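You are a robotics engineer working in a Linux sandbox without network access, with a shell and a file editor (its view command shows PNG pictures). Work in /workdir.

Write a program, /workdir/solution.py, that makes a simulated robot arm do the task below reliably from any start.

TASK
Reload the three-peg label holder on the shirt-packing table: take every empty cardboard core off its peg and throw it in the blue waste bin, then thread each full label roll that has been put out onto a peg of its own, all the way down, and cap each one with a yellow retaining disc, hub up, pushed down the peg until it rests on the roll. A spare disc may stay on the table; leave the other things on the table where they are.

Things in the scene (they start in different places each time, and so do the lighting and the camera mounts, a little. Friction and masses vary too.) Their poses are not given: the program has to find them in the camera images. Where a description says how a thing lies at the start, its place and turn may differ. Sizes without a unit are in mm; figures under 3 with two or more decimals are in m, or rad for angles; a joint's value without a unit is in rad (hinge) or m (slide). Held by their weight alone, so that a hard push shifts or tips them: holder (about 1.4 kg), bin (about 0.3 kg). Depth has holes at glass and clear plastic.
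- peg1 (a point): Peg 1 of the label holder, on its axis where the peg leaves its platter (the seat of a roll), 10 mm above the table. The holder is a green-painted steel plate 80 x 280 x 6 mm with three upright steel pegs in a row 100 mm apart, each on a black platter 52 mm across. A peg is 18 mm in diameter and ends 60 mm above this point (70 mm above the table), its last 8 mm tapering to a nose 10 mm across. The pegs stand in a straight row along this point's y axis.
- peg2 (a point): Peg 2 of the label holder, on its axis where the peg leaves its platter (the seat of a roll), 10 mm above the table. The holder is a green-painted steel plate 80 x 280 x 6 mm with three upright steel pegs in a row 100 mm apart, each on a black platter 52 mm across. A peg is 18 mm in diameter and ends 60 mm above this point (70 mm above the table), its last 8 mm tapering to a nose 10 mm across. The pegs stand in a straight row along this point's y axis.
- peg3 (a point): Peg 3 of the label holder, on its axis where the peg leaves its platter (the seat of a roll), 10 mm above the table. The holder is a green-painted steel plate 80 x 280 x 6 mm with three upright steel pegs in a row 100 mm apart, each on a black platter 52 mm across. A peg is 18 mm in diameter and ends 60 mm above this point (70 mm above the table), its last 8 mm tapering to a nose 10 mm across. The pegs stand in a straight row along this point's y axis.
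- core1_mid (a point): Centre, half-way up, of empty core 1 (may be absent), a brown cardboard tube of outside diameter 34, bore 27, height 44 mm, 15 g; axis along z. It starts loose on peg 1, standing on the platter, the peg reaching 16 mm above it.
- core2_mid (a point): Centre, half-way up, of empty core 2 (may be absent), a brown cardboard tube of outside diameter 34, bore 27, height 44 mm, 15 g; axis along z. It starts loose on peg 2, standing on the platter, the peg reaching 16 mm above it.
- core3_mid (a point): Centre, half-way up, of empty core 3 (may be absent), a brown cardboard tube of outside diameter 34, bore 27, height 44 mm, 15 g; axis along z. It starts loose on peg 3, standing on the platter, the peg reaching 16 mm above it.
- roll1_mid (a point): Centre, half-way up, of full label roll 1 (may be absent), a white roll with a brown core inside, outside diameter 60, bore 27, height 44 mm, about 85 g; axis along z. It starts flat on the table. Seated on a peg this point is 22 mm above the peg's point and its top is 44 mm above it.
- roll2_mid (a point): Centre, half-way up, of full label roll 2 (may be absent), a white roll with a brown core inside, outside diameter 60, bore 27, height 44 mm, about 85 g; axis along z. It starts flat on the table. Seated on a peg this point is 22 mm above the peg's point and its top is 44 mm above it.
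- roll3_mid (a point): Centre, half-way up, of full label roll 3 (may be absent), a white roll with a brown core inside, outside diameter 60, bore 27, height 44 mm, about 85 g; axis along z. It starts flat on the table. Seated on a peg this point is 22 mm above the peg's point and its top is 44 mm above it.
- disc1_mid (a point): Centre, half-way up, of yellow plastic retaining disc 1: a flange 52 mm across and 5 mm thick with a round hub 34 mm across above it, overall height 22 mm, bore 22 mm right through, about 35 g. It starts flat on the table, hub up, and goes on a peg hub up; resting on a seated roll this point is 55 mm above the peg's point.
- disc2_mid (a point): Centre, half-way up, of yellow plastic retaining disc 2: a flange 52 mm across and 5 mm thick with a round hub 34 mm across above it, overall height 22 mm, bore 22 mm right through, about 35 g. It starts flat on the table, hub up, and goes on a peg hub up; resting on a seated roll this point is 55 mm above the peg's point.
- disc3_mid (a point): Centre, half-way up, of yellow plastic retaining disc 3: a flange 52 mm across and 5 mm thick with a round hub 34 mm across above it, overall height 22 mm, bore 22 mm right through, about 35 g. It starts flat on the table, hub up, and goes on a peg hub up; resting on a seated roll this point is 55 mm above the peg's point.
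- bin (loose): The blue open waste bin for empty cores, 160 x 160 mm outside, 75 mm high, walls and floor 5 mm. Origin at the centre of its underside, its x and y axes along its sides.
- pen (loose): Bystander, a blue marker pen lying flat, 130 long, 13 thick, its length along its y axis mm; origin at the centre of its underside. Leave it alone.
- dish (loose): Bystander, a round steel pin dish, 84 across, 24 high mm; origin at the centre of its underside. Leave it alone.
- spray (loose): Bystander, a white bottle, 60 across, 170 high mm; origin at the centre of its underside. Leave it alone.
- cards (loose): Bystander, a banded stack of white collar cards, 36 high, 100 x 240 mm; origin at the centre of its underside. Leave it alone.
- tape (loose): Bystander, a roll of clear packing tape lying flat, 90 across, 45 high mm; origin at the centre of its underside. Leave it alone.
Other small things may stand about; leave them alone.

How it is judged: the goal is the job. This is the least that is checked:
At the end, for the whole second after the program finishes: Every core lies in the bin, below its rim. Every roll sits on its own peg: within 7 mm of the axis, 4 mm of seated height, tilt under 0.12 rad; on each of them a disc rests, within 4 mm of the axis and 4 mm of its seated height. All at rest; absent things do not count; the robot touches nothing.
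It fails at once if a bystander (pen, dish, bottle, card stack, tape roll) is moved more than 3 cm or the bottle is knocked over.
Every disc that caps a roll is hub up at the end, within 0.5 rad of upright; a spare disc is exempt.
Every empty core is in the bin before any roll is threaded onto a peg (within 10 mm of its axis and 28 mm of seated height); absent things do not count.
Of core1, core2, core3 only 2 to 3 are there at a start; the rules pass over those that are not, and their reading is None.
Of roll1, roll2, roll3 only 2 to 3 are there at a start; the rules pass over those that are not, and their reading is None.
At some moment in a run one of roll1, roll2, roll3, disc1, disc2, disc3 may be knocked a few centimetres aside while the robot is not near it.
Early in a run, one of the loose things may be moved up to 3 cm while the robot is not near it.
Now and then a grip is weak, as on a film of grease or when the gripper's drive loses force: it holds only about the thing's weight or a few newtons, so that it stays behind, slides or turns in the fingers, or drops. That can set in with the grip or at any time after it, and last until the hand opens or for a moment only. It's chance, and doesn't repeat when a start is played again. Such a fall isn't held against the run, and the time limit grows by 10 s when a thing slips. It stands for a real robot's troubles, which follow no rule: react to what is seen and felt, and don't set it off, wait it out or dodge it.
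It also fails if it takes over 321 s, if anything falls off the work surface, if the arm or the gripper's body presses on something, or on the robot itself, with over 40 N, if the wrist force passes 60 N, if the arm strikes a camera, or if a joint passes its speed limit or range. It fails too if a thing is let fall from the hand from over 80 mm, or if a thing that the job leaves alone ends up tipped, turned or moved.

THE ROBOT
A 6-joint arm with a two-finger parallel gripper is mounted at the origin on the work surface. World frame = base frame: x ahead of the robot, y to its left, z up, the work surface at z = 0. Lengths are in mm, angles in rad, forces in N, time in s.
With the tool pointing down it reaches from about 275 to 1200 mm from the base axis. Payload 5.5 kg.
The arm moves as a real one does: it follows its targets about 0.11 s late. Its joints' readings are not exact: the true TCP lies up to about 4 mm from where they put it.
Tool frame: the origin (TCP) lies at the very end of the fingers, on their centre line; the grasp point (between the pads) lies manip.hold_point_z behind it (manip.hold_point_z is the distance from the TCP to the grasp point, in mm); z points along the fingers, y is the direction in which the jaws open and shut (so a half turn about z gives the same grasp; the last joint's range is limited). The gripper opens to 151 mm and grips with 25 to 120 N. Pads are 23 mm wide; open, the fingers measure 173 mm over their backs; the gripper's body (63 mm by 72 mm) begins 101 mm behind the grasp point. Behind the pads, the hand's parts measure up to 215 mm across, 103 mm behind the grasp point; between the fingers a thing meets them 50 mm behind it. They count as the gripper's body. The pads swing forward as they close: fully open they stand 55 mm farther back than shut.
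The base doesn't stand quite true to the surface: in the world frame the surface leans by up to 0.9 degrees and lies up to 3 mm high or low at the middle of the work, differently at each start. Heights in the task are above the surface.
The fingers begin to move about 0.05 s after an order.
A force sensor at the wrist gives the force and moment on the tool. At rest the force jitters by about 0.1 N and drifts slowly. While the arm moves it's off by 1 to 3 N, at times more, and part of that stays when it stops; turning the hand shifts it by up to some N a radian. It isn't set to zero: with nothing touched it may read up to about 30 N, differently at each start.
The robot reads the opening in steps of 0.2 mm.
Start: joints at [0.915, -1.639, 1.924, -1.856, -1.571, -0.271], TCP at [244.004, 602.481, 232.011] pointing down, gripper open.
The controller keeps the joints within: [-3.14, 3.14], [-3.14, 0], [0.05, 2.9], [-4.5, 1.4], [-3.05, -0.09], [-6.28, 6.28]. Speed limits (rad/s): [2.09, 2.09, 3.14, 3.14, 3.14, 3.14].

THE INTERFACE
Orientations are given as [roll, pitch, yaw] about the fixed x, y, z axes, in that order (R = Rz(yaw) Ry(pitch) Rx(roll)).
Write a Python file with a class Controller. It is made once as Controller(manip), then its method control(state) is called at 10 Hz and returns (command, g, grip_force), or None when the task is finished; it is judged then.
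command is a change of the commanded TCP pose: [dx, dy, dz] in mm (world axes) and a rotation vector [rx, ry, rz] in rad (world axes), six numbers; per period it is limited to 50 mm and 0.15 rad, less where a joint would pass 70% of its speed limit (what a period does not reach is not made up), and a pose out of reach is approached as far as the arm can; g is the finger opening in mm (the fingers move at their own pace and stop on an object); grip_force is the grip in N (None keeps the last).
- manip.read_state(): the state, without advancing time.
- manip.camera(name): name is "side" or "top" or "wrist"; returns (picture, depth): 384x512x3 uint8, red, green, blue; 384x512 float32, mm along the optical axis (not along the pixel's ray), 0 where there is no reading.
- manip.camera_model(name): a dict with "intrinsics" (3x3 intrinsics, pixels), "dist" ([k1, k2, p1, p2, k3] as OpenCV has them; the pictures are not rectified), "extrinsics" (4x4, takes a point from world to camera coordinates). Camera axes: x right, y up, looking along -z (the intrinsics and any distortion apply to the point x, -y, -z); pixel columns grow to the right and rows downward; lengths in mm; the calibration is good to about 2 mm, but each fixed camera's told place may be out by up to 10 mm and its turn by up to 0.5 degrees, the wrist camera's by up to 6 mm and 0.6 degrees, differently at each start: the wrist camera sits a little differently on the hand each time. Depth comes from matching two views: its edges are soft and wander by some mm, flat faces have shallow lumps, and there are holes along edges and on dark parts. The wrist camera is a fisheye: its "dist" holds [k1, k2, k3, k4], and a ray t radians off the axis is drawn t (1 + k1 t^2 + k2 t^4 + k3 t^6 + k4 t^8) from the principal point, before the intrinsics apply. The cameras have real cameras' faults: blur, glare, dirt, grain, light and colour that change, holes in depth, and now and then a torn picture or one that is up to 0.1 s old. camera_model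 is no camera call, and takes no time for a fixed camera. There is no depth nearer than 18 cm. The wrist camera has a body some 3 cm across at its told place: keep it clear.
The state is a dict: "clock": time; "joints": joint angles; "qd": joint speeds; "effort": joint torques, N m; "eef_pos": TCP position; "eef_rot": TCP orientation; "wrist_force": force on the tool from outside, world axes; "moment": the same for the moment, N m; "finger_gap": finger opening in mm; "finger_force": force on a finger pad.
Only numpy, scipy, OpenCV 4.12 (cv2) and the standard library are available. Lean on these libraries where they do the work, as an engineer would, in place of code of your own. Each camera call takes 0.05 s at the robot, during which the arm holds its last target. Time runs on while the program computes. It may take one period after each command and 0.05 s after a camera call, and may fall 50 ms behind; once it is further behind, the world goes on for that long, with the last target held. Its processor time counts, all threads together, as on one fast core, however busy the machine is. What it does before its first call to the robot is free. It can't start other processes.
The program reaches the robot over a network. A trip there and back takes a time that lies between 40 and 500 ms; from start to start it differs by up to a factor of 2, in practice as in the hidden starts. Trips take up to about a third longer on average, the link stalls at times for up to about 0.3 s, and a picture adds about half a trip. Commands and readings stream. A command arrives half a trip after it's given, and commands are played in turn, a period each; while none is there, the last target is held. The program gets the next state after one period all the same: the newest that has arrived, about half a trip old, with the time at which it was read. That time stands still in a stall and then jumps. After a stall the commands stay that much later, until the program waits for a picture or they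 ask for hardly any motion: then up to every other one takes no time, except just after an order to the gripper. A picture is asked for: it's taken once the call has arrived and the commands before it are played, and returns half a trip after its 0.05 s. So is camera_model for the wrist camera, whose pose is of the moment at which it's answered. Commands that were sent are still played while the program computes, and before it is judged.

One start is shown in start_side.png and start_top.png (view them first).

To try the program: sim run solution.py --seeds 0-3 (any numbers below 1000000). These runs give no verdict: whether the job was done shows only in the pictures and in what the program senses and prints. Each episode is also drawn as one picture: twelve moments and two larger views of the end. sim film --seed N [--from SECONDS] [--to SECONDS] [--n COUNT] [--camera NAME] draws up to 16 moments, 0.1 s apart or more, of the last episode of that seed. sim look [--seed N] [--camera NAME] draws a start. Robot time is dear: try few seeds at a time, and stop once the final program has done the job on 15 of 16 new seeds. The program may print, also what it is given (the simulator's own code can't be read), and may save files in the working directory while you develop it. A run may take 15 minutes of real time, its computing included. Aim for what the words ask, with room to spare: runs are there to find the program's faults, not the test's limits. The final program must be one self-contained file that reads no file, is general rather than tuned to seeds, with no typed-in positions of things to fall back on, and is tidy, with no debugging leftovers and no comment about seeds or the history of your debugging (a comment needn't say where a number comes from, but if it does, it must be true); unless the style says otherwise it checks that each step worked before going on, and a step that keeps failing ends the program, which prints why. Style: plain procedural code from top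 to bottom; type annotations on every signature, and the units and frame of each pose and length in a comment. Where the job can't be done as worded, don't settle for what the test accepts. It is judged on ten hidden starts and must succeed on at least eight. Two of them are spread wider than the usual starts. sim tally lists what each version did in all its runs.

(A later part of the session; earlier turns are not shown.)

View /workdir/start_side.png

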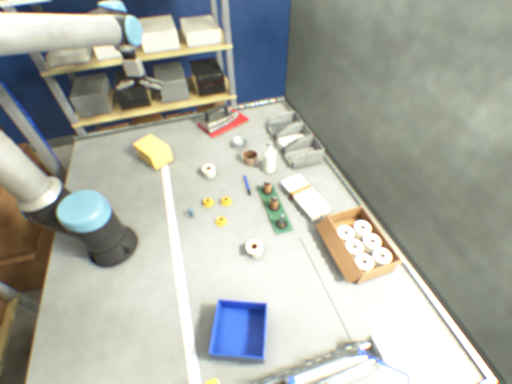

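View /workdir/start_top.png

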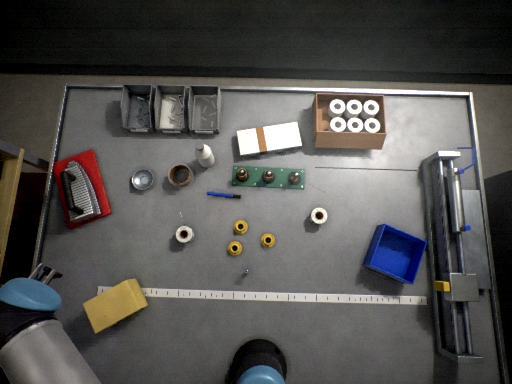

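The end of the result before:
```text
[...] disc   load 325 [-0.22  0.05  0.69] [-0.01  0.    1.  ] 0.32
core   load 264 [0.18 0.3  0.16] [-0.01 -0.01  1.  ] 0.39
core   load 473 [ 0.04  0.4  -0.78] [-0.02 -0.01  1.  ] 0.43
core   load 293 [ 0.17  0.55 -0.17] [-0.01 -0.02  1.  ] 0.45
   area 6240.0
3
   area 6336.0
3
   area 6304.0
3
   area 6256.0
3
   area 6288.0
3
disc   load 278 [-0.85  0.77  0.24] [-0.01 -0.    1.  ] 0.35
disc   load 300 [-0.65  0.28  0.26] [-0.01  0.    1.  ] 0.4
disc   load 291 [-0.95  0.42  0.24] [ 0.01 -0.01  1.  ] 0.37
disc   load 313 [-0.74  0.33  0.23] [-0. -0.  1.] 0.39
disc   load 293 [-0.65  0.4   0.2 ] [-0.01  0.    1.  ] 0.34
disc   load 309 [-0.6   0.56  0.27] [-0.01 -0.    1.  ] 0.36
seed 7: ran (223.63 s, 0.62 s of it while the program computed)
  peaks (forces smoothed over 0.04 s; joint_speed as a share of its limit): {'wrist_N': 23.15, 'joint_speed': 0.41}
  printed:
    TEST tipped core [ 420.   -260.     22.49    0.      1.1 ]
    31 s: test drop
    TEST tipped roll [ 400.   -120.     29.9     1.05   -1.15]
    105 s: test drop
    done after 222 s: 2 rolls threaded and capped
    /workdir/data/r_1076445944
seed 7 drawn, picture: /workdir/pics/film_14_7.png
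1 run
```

```bash
cd /workdir; grep -vE '^   (holder|peg|ring)' data/r_1076445944.txt | cut -c1-190 | sed -n '12,125p'; sim film --seed 7 --from 108 --to 140 --n 16
```

```text
   touch [-3.87  2.56 11.15] -1.9685731202342964
19.6 pick Thing(kind='core', centre=array([ 531.19, -146.53,   32.  ]), axis=array([0., 0., 1.])) [ 531.19 -146.53   26.17    1.57    0.  ] 14.0
   gripped 31.548 24.473463786882235
TEST tipped core [ 420.   -260.     22.49    0.      1.1 ]
31 s: test drop
   shot 2 37.5 [ 534.66 -186.34  135.02    1.66    0.  ]
37.5 contents ['bare', 'core', 'core']
37.5 pick Thing(kind='core', centre=array([522.76, -47.01,  32.  ]), axis=array([0., 0., 1.])) [522.76 -47.01  26.17   1.57   0.  ] 14.0
   gripped 31.787000000000003 24.429852535083683
   shot 3 45.9 [ 510.58 -520.87  125.06    1.44    0.  ]
   bin Outline(centre=array([ 517.31, -432.17]), heading=np.float64(1.4382448072292002))
   load 258 [0.42 0.02 1.07] [ 0.   -0.01  1.  ] 0.4
45.9 bin [ 517.31 -432.17   21.17    1.44    0.  ] 14.0
51.9 pick Thing(kind='core', centre=array([514.12,  52.62,  32.  ]), axis=array([0., 0., 1.])) [514.12  52.62  26.17   1.31   0.  ] 14.0
   gripped 31.548 24.57745281426469
   shot 4 62.5 [ 506.05 -516.41  125.04    1.44    0.  ]
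   bin Outline(centre=array([ 517.49, -431.8 ]), heading=np.float64(1.4382448072292002))
   load 467 [0.25 0.36 1.26] [ 0.02 -0.03  1.  ] 0.43
62.5 bin [ 511.68 -475.41   21.17    1.44    0.  ] 4.382293349115182
   shot 5 70.7 [ 464.93 -260.08  100.46    3.14    0.  ]
   spot core [ 432. -260.] 0.84
   fit core [ 432.61 -259.28   10.66] [ 0.01 -0.07  1.  ] 2.61
   fit core [ 433.34 -260.89   15.85] [ 1.    0.01 -0.  ] 0.39
   fit core [ 433.82 -260.88   15.86] [ 1.    0.01 -0.  ] 0.39
   fit core [ 433.51 -260.88   15.85] [-1.   -0.01  0.  ] 0.39
70.7 pick Thing(kind='core', centre=array([ 433.34, -260.89,   15.85]), axis=array([-1.  , -0.01,  0.  ])) [ 433.34 -260.89    5.03    3.16    0.  ] 11.796603235024977
   gripped 31.309000000000005 24.94734946056269
   shot 6 79.8 [ 601.77 -443.04  124.28    3.01    0.  ]
   bin Outline(centre=array([ 515.14, -430.15]), heading=np.float64(3.0132693017287613))
   load 264 [-1.17  0.08  0.6 ] [-0.99  0.13  0.  ] 0.36
79.8 bin [ 558.78 -435.78   11.77    3.01    0.  ] 1.7317470320334252
   shot 7 88.9 [ 599.44 -441.07  125.03    3.01    0.  ]
   bin Outline(centre=array([ 516.56, -430.08]), heading=np.float64(1.4288992423318942))
   area 6496.0
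   shot 8 91.6 [ 534.95 -186.44  135.18    1.66    0.  ]
91.6 contents ['bare', 'bare', 'bare']
   shot 9 92.9 [ 410.02 -193.68  100.42    1.57    0.  ]
   spot roll [ 412. -148.] 0.79
   fit roll [ 410.38 -148.09   21.83] [0.01 0.   1.  ] 0.4
92.9 pick Thing(kind='roll', centre=array([ 410.17, -148.54,   22.  ]), axis=array([0., 0., 1.])) [ 410.17 -148.54    6.16    1.57    0.  ] 14.0
   gripped 59.75000000000001 25.03401750410013
   shot 10 98.7 [ 410.17 -148.55   94.21    1.57    0.  ]
   load 268 [ 0.76 -0.27  0.85] [-0.  0.  1.] 0.39
TEST tipped roll [ 400.   -120.     29.9     1.05   -1.15]
105 s: test drop
   shot 11 110.0 [ 534.9  -186.51  134.47    1.66    0.  ]
110.0 contents ['bare', 'bare', 'bare']
   shot 12 111.5 [ 399.96 -164.96  100.46    1.57    0.  ]
   spot roll [ 388. -152.] 0.78
   fit roll [ 386.01 -154.62   36.06] [ 0.14 -0.06  0.99] 2.84
   fit roll [ 389.69 -153.7    29.51] [ 1.   -0.04  0.  ] 2.38
   fit roll [ 389.65 -154.09   28.84] [ 0.45  0.9  -0.01] 0.62
   fit roll [ 389.78 -153.     29.43] [-0.53  0.85 -0.01] 2.38
   shot 13 112.5 [ 389.66 -199.05  100.03    1.57    0.  ]
   spot roll [ 392. -152.] 0.83
   fit roll [ 392.68 -151.94   34.59] [0.03 0.05 1.  ] 2.51
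   fit roll [ 390.07 -153.2    29.39] [ 0.99 -0.13  0.01] 2.17
   fit roll [ 389.82 -153.68   28.69] [ 0.44  0.9  -0.  ] 0.39
   fit roll [ 389.79 -153.7    28.69] [0.44 0.9  0.  ] 0.39
112.5 pick Thing(kind='roll', centre=array([ 389.79, -153.7 ,   28.69]), axis=array([0.44, 0.9 , 0.  ])) [ 385.3  -162.87   16.58    1.11    0.7 ] 14.0
   gripped 59.511 25.4843589104712
125.3 put down Thing(kind='roll', centre=array([ -0.  ,   0.  , -15.84]), axis=array([ 0.76, -0.  , -0.64])) [ 380.   -160.     11.79    1.11   -0.87]
   shot 14 139.1 [ 374.66 -215.85  100.05    1.57    0.  ]
   spot roll [ 376. -172.] 0.81
   fit roll [ 373.39 -173.23   21.76] [0. 0. 1.] 0.41
139.1 pick Thing(kind='roll', centre=array([ 373.11, -173.71,   22.  ]), axis=array([0., 0., 1.])) [ 373.11 -173.71    6.16    1.57    0.  ] 14.0
   gripped 59.033 25.08657715006848
   shot 15 145.1 [ 373.11 -173.71   94.22    1.57    0.  ]
   load 265 [0.57 0.03 0.96] [-0.  0.  1.] 0.35
145.1 thread roll 0 [ 531.41 -146.52   16.16    1.66    0.  ] 14.0
   shot 16 146.6 [ 535.36 -191.46   93.59    1.66    0.  ]
   load 268 [0.5  0.41 0.99] [-0. -0.  1.] 0.37
   slide [-3.96  2.22 12.26] 0.3
   shot 17 155.5 [ 535.54 -186.61  134.94    1.66    0.  ]
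   fit roll [ 532.15 -147.09   31.83] [0.   0.01 1.  ] 0.47
155.5 contents ['roll', 'bare', 'bare']
   shot 18 158.8 [358.28 290.   100.44   1.57   0.  ]
   spot roll [364. 336.] 0.81
   fit roll [362.74 335.32  22.01] [0. 0. 1.] 0.44
158.8 pick Thing(kind='roll', centre=array([362.34, 335.06,  22.  ]), axis=array([0., 0., 1.])) [362.34 335.06   6.16   1.57   0.  ] 14.0
   gripped 59.75000000000001 25.241121590559885
   shot 19 164.6 [362.36 335.05  94.     1.57   0.  ]
   load 271 [0.57 0.22 0.59] [-0.  0.  1.] 0.35
164.6 thread roll 1 [522.67 -47.33  16.16   1.66   0.  ] 14.0
   shot 20 167.6 [526.44 -91.94  95.38   1.66   0.  ]
   load 267 [ 0.71 -0.02  0.53] [-0.  0.  1.] 0.33
   slide [-3.91  1.42 10.61] 0.16
   shot 21 177.9 [ 535.7  -186.57  134.98    1.66    0.  ]
   fit roll [ 531.69 -147.25   31.86] [ 0. -0.  1.] 0.46
   fit roll [522.96 -47.53  31.84] [0.01 0.   1.  ] 0.47
177.9 contents ['roll', 'roll', 'bare']
   spot core [ 524. -436.] 0.49
   spot core [ 564. -432.] 0.45
   spot core [ 516. -472.] 0.38
   spot roll [524. -48.] 0.86
   spot roll [ 532. -148.] 0.85
   spot disc [412. 108.] 0.91
   spot disc [456. 316.] 0.91
   spot disc [528. 188.] 0.9
   shot 23 187.9 [412.03  62.85 100.28   1.57   0.  ]
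   spot disc [412. 108.] 0.88
   fit disc [411.47 107.52  10.7 ] [ 0. -0.  1.] 0.57
187.9 pick Thing(kind='disc', centre=array([412.59, 108.28,  11.  ]), axis=array([0., 0., 1.])) [412.59 108.28   6.17   1.57   0.  ] 14.0
   gripped 31.548 19.775996828684583
   shot 24 193.5 [412.62 108.27  94.15   1.57   0.  ]
   load 302 [-0.22  0.1   0.46] [-0.    0.01  1.  ] 0.4
193.5 thread disc 0 [ 531.93 -147.56   60.17    1.66    0.  ] 14.0
   shot 25 195.8 [ 535.8  -192.23   94.52    1.66    0.  ]
   load 307 [ 0.01 -0.07  0.65] [0.01 0.   1.  ] 0.44
   slide [-1.9   0.61  5.89] -2.56
   shot 26 203.7 [ 536.22 -186.76  134.88    1.66    0.  ]
   fit disc [ 532.04 -147.11   64.6 ] [0.   0.01 1.  ] 0.7
   fit roll [523.31 -46.59  31.91] [0. 0. 1.] 0.51
203.7 contents ['disc', 'roll', 'bare']
picture: /workdir/pics/part_0_7.png
```

View /workdir/pics/part_0_7.png

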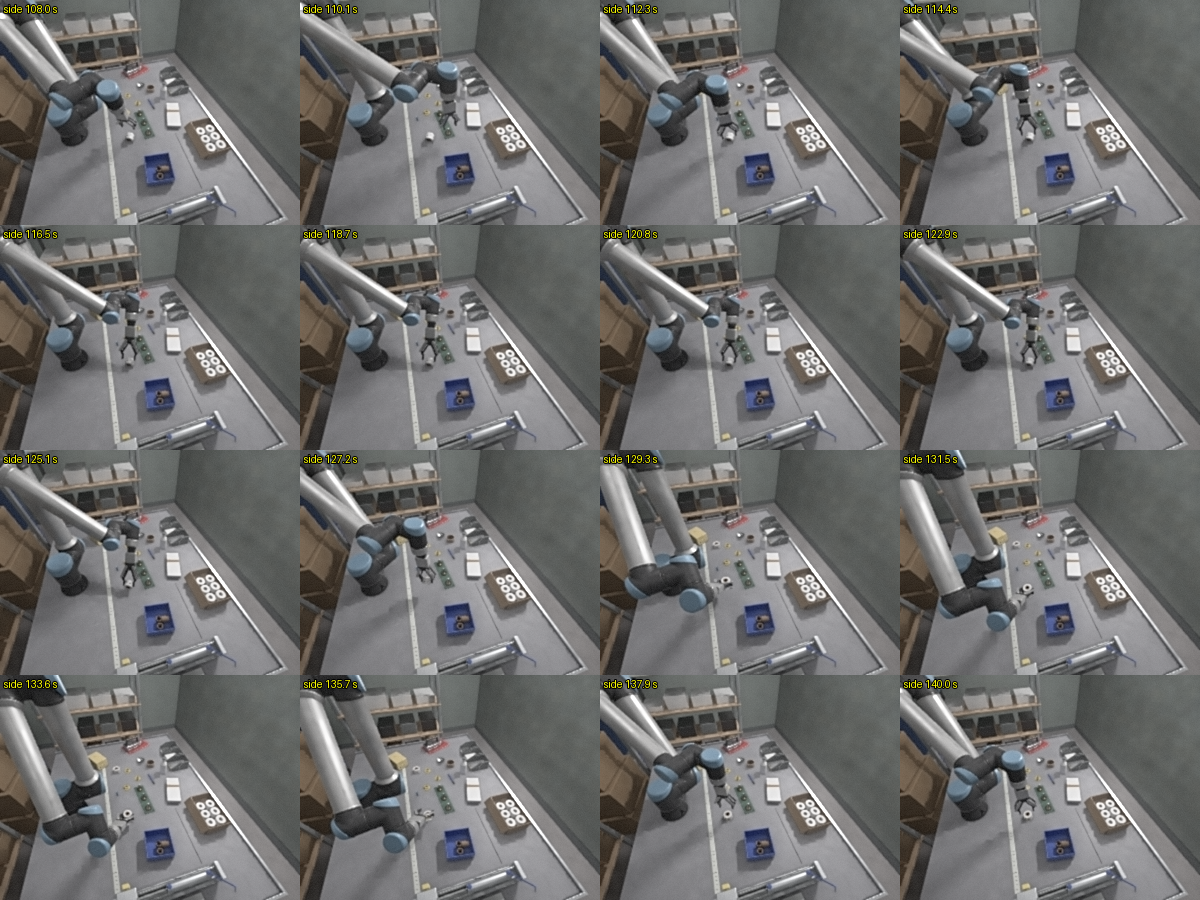

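```bash
cd /workdir; cat > dev/test_disc.py <<'E'

def right(bot):
    for _ in range(4):
        d=yield from fetch(bot,'disc')
        print('TEST', round(bot.state['clock']), 'found', d)
        if lean_of(d)<0.1: return d
        yield from take(bot,d); yield from put_down(bot)
def tipover(bot,d):
    global grip_options
    real=grip_options
    def fake(th):
        return [np.array([*th.centre[:2],12.5,y,-0.5]) for y in np.arange(12)*np.pi/6],34.0
    grip_options=fake
    try: yield from pick(bot,d)
    finally: grip_options=real
    pose=free_place(bot,1.15)
    yield from travel(bot, at_height(np.append(bot.pose[:4],0.0),115.0))
    yield from travel(bot, np.array([*pose[:2],115.0,pose[3],0.0]))
    yield from travel(bot, at_height(pose,115.0))
    yield from move(bot, at_height(pose,pose[2]+3)); yield from settle(bot)
    bot.spots['disc'].insert(0,pose[:2].copy())
    yield from release(bot); yield from travel(bot,np.append(bot.pose[:4],0.0))
def job(bot):
    yield from persist(bot, survey)
    yield from persist(bot, calibrate_camera)
    yield from persist(bot, calibrate_height)
    d=yield from fetch(bot,'disc')
    yield from tipover(bot,d)
    d=yield from persist(bot,right)
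    yield from tipover(bot,d)
    d=yield from fetch(bot,'disc'); print('TEST side?',d)
    if lean_of(d)<2.8:
        yield from take(bot,Thing('disc',d.centre,d.axis)); 
        a=bot.load.axis.copy(); bot.load.axis=-a
        yield from put_down(bot)
    else: bot.spots['disc'].insert(0,d.centre[:2])
    d=yield from persist(bot,right)
    print('done')
E
python3 dev/build.py dev/test_disc.py; sim run dev/devsol.py --seeds 8; f=$(ls -t data/*.txt | head -1); grep -vE '^   (holder|peg|ring)' $f | cut -c1-190 | sed -n '12,140p'
```

```text
seed 8: ran (95.67 s, 0.49 s of it while the program computed)
  peaks (forces smoothed over 0.04 s; joint_speed as a share of its limit): {'wrist_N': 15.42, 'joint_speed': 0.43}
  printed:
    TEST 43 found Thing(kind='disc', centre=array([537.74, 231.57,  19.33]), axis=array([ 0.16, -0.87, -0.46]))
    TEST 72 found Thing(kind='disc', centre=array([549.62, 230.45,  11.  ]), axis=array([0., 0., 1.]))
    TEST side? Thing(kind='disc', centre=array([546.16, 235.07,  19.25]), axis=array([ 0.68, -0.55, -0.48]))
    Traceback (most recent call last):
      File "/workdir/dev/devsol.py", line 1323, in control
        try: r=_control(self,state)
               ~~~~~~~~^^^^^^^^^^^^
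      File "/workdir/dev/devsol.py", line 1302, in control
        return next(self.steps, None)
      File "/workdir/dev/devsol.py", line 1361, in job
        yield from take(bot,Thing('disc',d.centre,d.axis));
        ^^^^^^^^^^^^^^^^^^^^^^^^^^^^^^^^^^^^^^^^^^^^^^^^^^
      File "/workdir/dev/devsol.py", line 1212, in take
        yield from pick(bot, thing)
      File "/workdir/dev/devsol.py", line 983, in pick
        raise Setback(f"there is no room to grip the {thing.kind}")
    program.Setback: there is no room to grip the disc
    
    /workdir/data/r_1534082390
seed 8 drawn, picture: /workdir/pics/film_15_8.png
1 run
13.3 contents ['core', 'core', 'core']
   touch [-3.11  2.43  7.76] -1.404740255859565
   shot 2 21.7 [549.19 220.44 100.07   1.57   0.  ]
   spot disc [548. 264.] 0.8
   fit disc [549.11 263.98  10.86] [0. 0. 1.] 0.63
21.7 pick Thing(kind='disc', centre=array([548.89, 264.28,  11.  ]), axis=array([0., 0., 1.])) [548.89 264.28  12.5    1.57  -0.5 ] 14.0
   gripped 30.831 24.77855516240197
   shot 3 43.1 [539.99 194.99 100.02   1.57   0.  ]
   spot disc [536. 236.] 0.7
   fit disc [537.11 236.63  26.99] [-0.02  0.52  0.85] 1.77
   fit disc [537.86 231.61  19.32] [ 0.16 -0.87 -0.47] 0.65
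   fit disc [537.74 231.57  19.33] [ 0.16 -0.87 -0.46] 0.65
   fit disc [539.69 238.92  23.47] [0.37 0.85 0.37] 2.01
   fit disc [536.46 238.01  22.24] [-0.48  0.87  0.11] 2.16
   fit disc [535.68 238.32  25.62] [-0.36 -0.73 -0.58] 2.3
   fit disc [537.19 233.06  20.17] [ 0.02 -0.88 -0.48] 1.0
   fit disc [537.9  231.62  19.29] [ 0.16 -0.87 -0.46] 0.65
TEST 43 found Thing(kind='disc', centre=array([537.74, 231.57,  19.33]), axis=array([ 0.16, -0.87, -0.46]))
43.1 pick Thing(kind='disc', centre=array([537.74, 231.57,  19.33]), axis=array([ 0.16, -0.87, -0.46])) [535.38 244.25  12.17   1.75  -0.45] 11.180593307815936
   gripped 50.429 25.105236433446407
53.4 put down Thing(kind='disc', centre=array([ -8.5 ,   0.  , -12.06]), axis=array([-1.  ,  0.  ,  0.03])) [540.   240.    11.84  -0.86   1.1 ]
   shot 4 72.3 [544.48 189.76  99.98   1.57   0.  ]
   spot disc [548. 232.] 0.85
   fit disc [549.22 229.74  10.65] [-0.01 -0.    1.  ] 0.6
TEST 72 found Thing(kind='disc', centre=array([549.62, 230.45,  11.  ]), axis=array([0., 0., 1.]))
72.3 pick Thing(kind='disc', centre=array([549.62, 230.45,  11.  ]), axis=array([0., 0., 1.])) [549.62 230.45  12.5    1.57  -0.5 ] 14.0
   gripped 30.831 24.696730099476554
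   shot 5 93.9 [540.   195.01 100.02   1.57   0.  ]
   spot disc [544. 236.] 0.74
   fit disc [542.46 237.99  27.19] [-0.4   0.27  0.87] 1.73
   fit disc [546.16 235.07  19.25] [ 0.68 -0.55 -0.48] 0.75
   fit disc [544.97 236.42  20.64] [ 0.7  -0.43 -0.56] 1.18
   fit disc [546.29 237.2   21.97] [ 0.5   0.86 -0.01] 2.87
   fit disc [542.95 240.84  23.02] [-0.4   0.88  0.27] 2.16
   fit disc [540.17 236.46  23.66] [-0.92  0.13  0.37] 2.18
   fit disc [545.37 236.08  20.1 ] [ 0.59 -0.63 -0.51] 1.11
   fit disc [545.1  236.06  20.34] [ 0.58 -0.65 -0.49] 1.1
TEST side? Thing(kind='disc', centre=array([546.16, 235.07,  19.25]), axis=array([ 0.68, -0.55, -0.48]))
93.9 pick Thing(kind='disc', centre=array([546.16, 235.07,  19.25]), axis=array([ 0.68, -0.55, -0.48])) [534.16 244.71  13.93   2.46  -0.7 ] 0.0
Traceback (most recent call last):
  File "/workdir/dev/devsol.py", line 1323, in control
    try: r=_control(self,state)
           ~~~~~~~~^^^^^^^^^^^^
  File "/workdir/dev/devsol.py", line 1302, in control
    return next(self.steps, None)
  File "/workdir/dev/devsol.py", line 1361, in job
    yield from take(bot,Thing('disc',d.centre,d.axis));
    ^^^^^^^^^^^^^^^^^^^^^^^^^^^^^^^^^^^^^^^^^^^^^^^^^^
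  File "/workdir/dev/devsol.py", line 1212, in take
    yield from pick(bot, thing)
  File "/workdir/dev/devsol.py", line 983, in pick
    raise Setback(f"there is no room to grip the {thing.kind}")
program.Setback: there is no room to grip the disc
```

```bash
cd /workdir; python3 - <<'E'
exec(open('dev/load.py').read())
S,L,H=load('r_1534082390')
p=[panel(S[i],(186,90,140,140),3,-5,70) for i in (3,5)]
c=((np.array([546,235])-MAP_ORIGIN)/4).astype(int); sub=H[c[0]-35:c[0]+35,c[1]-35:c[1]+35][::-1,::-1]
m=cv2.resize(cv2.applyColorMap(np.clip((sub+5)/75*255,0,255).astype('u1'),cv2.COLORMAP_TURBO),(840,840),interpolation=0)
cv2.imwrite('m.png',np.hstack(p+[m]))
E
```

View /workdir/m.png

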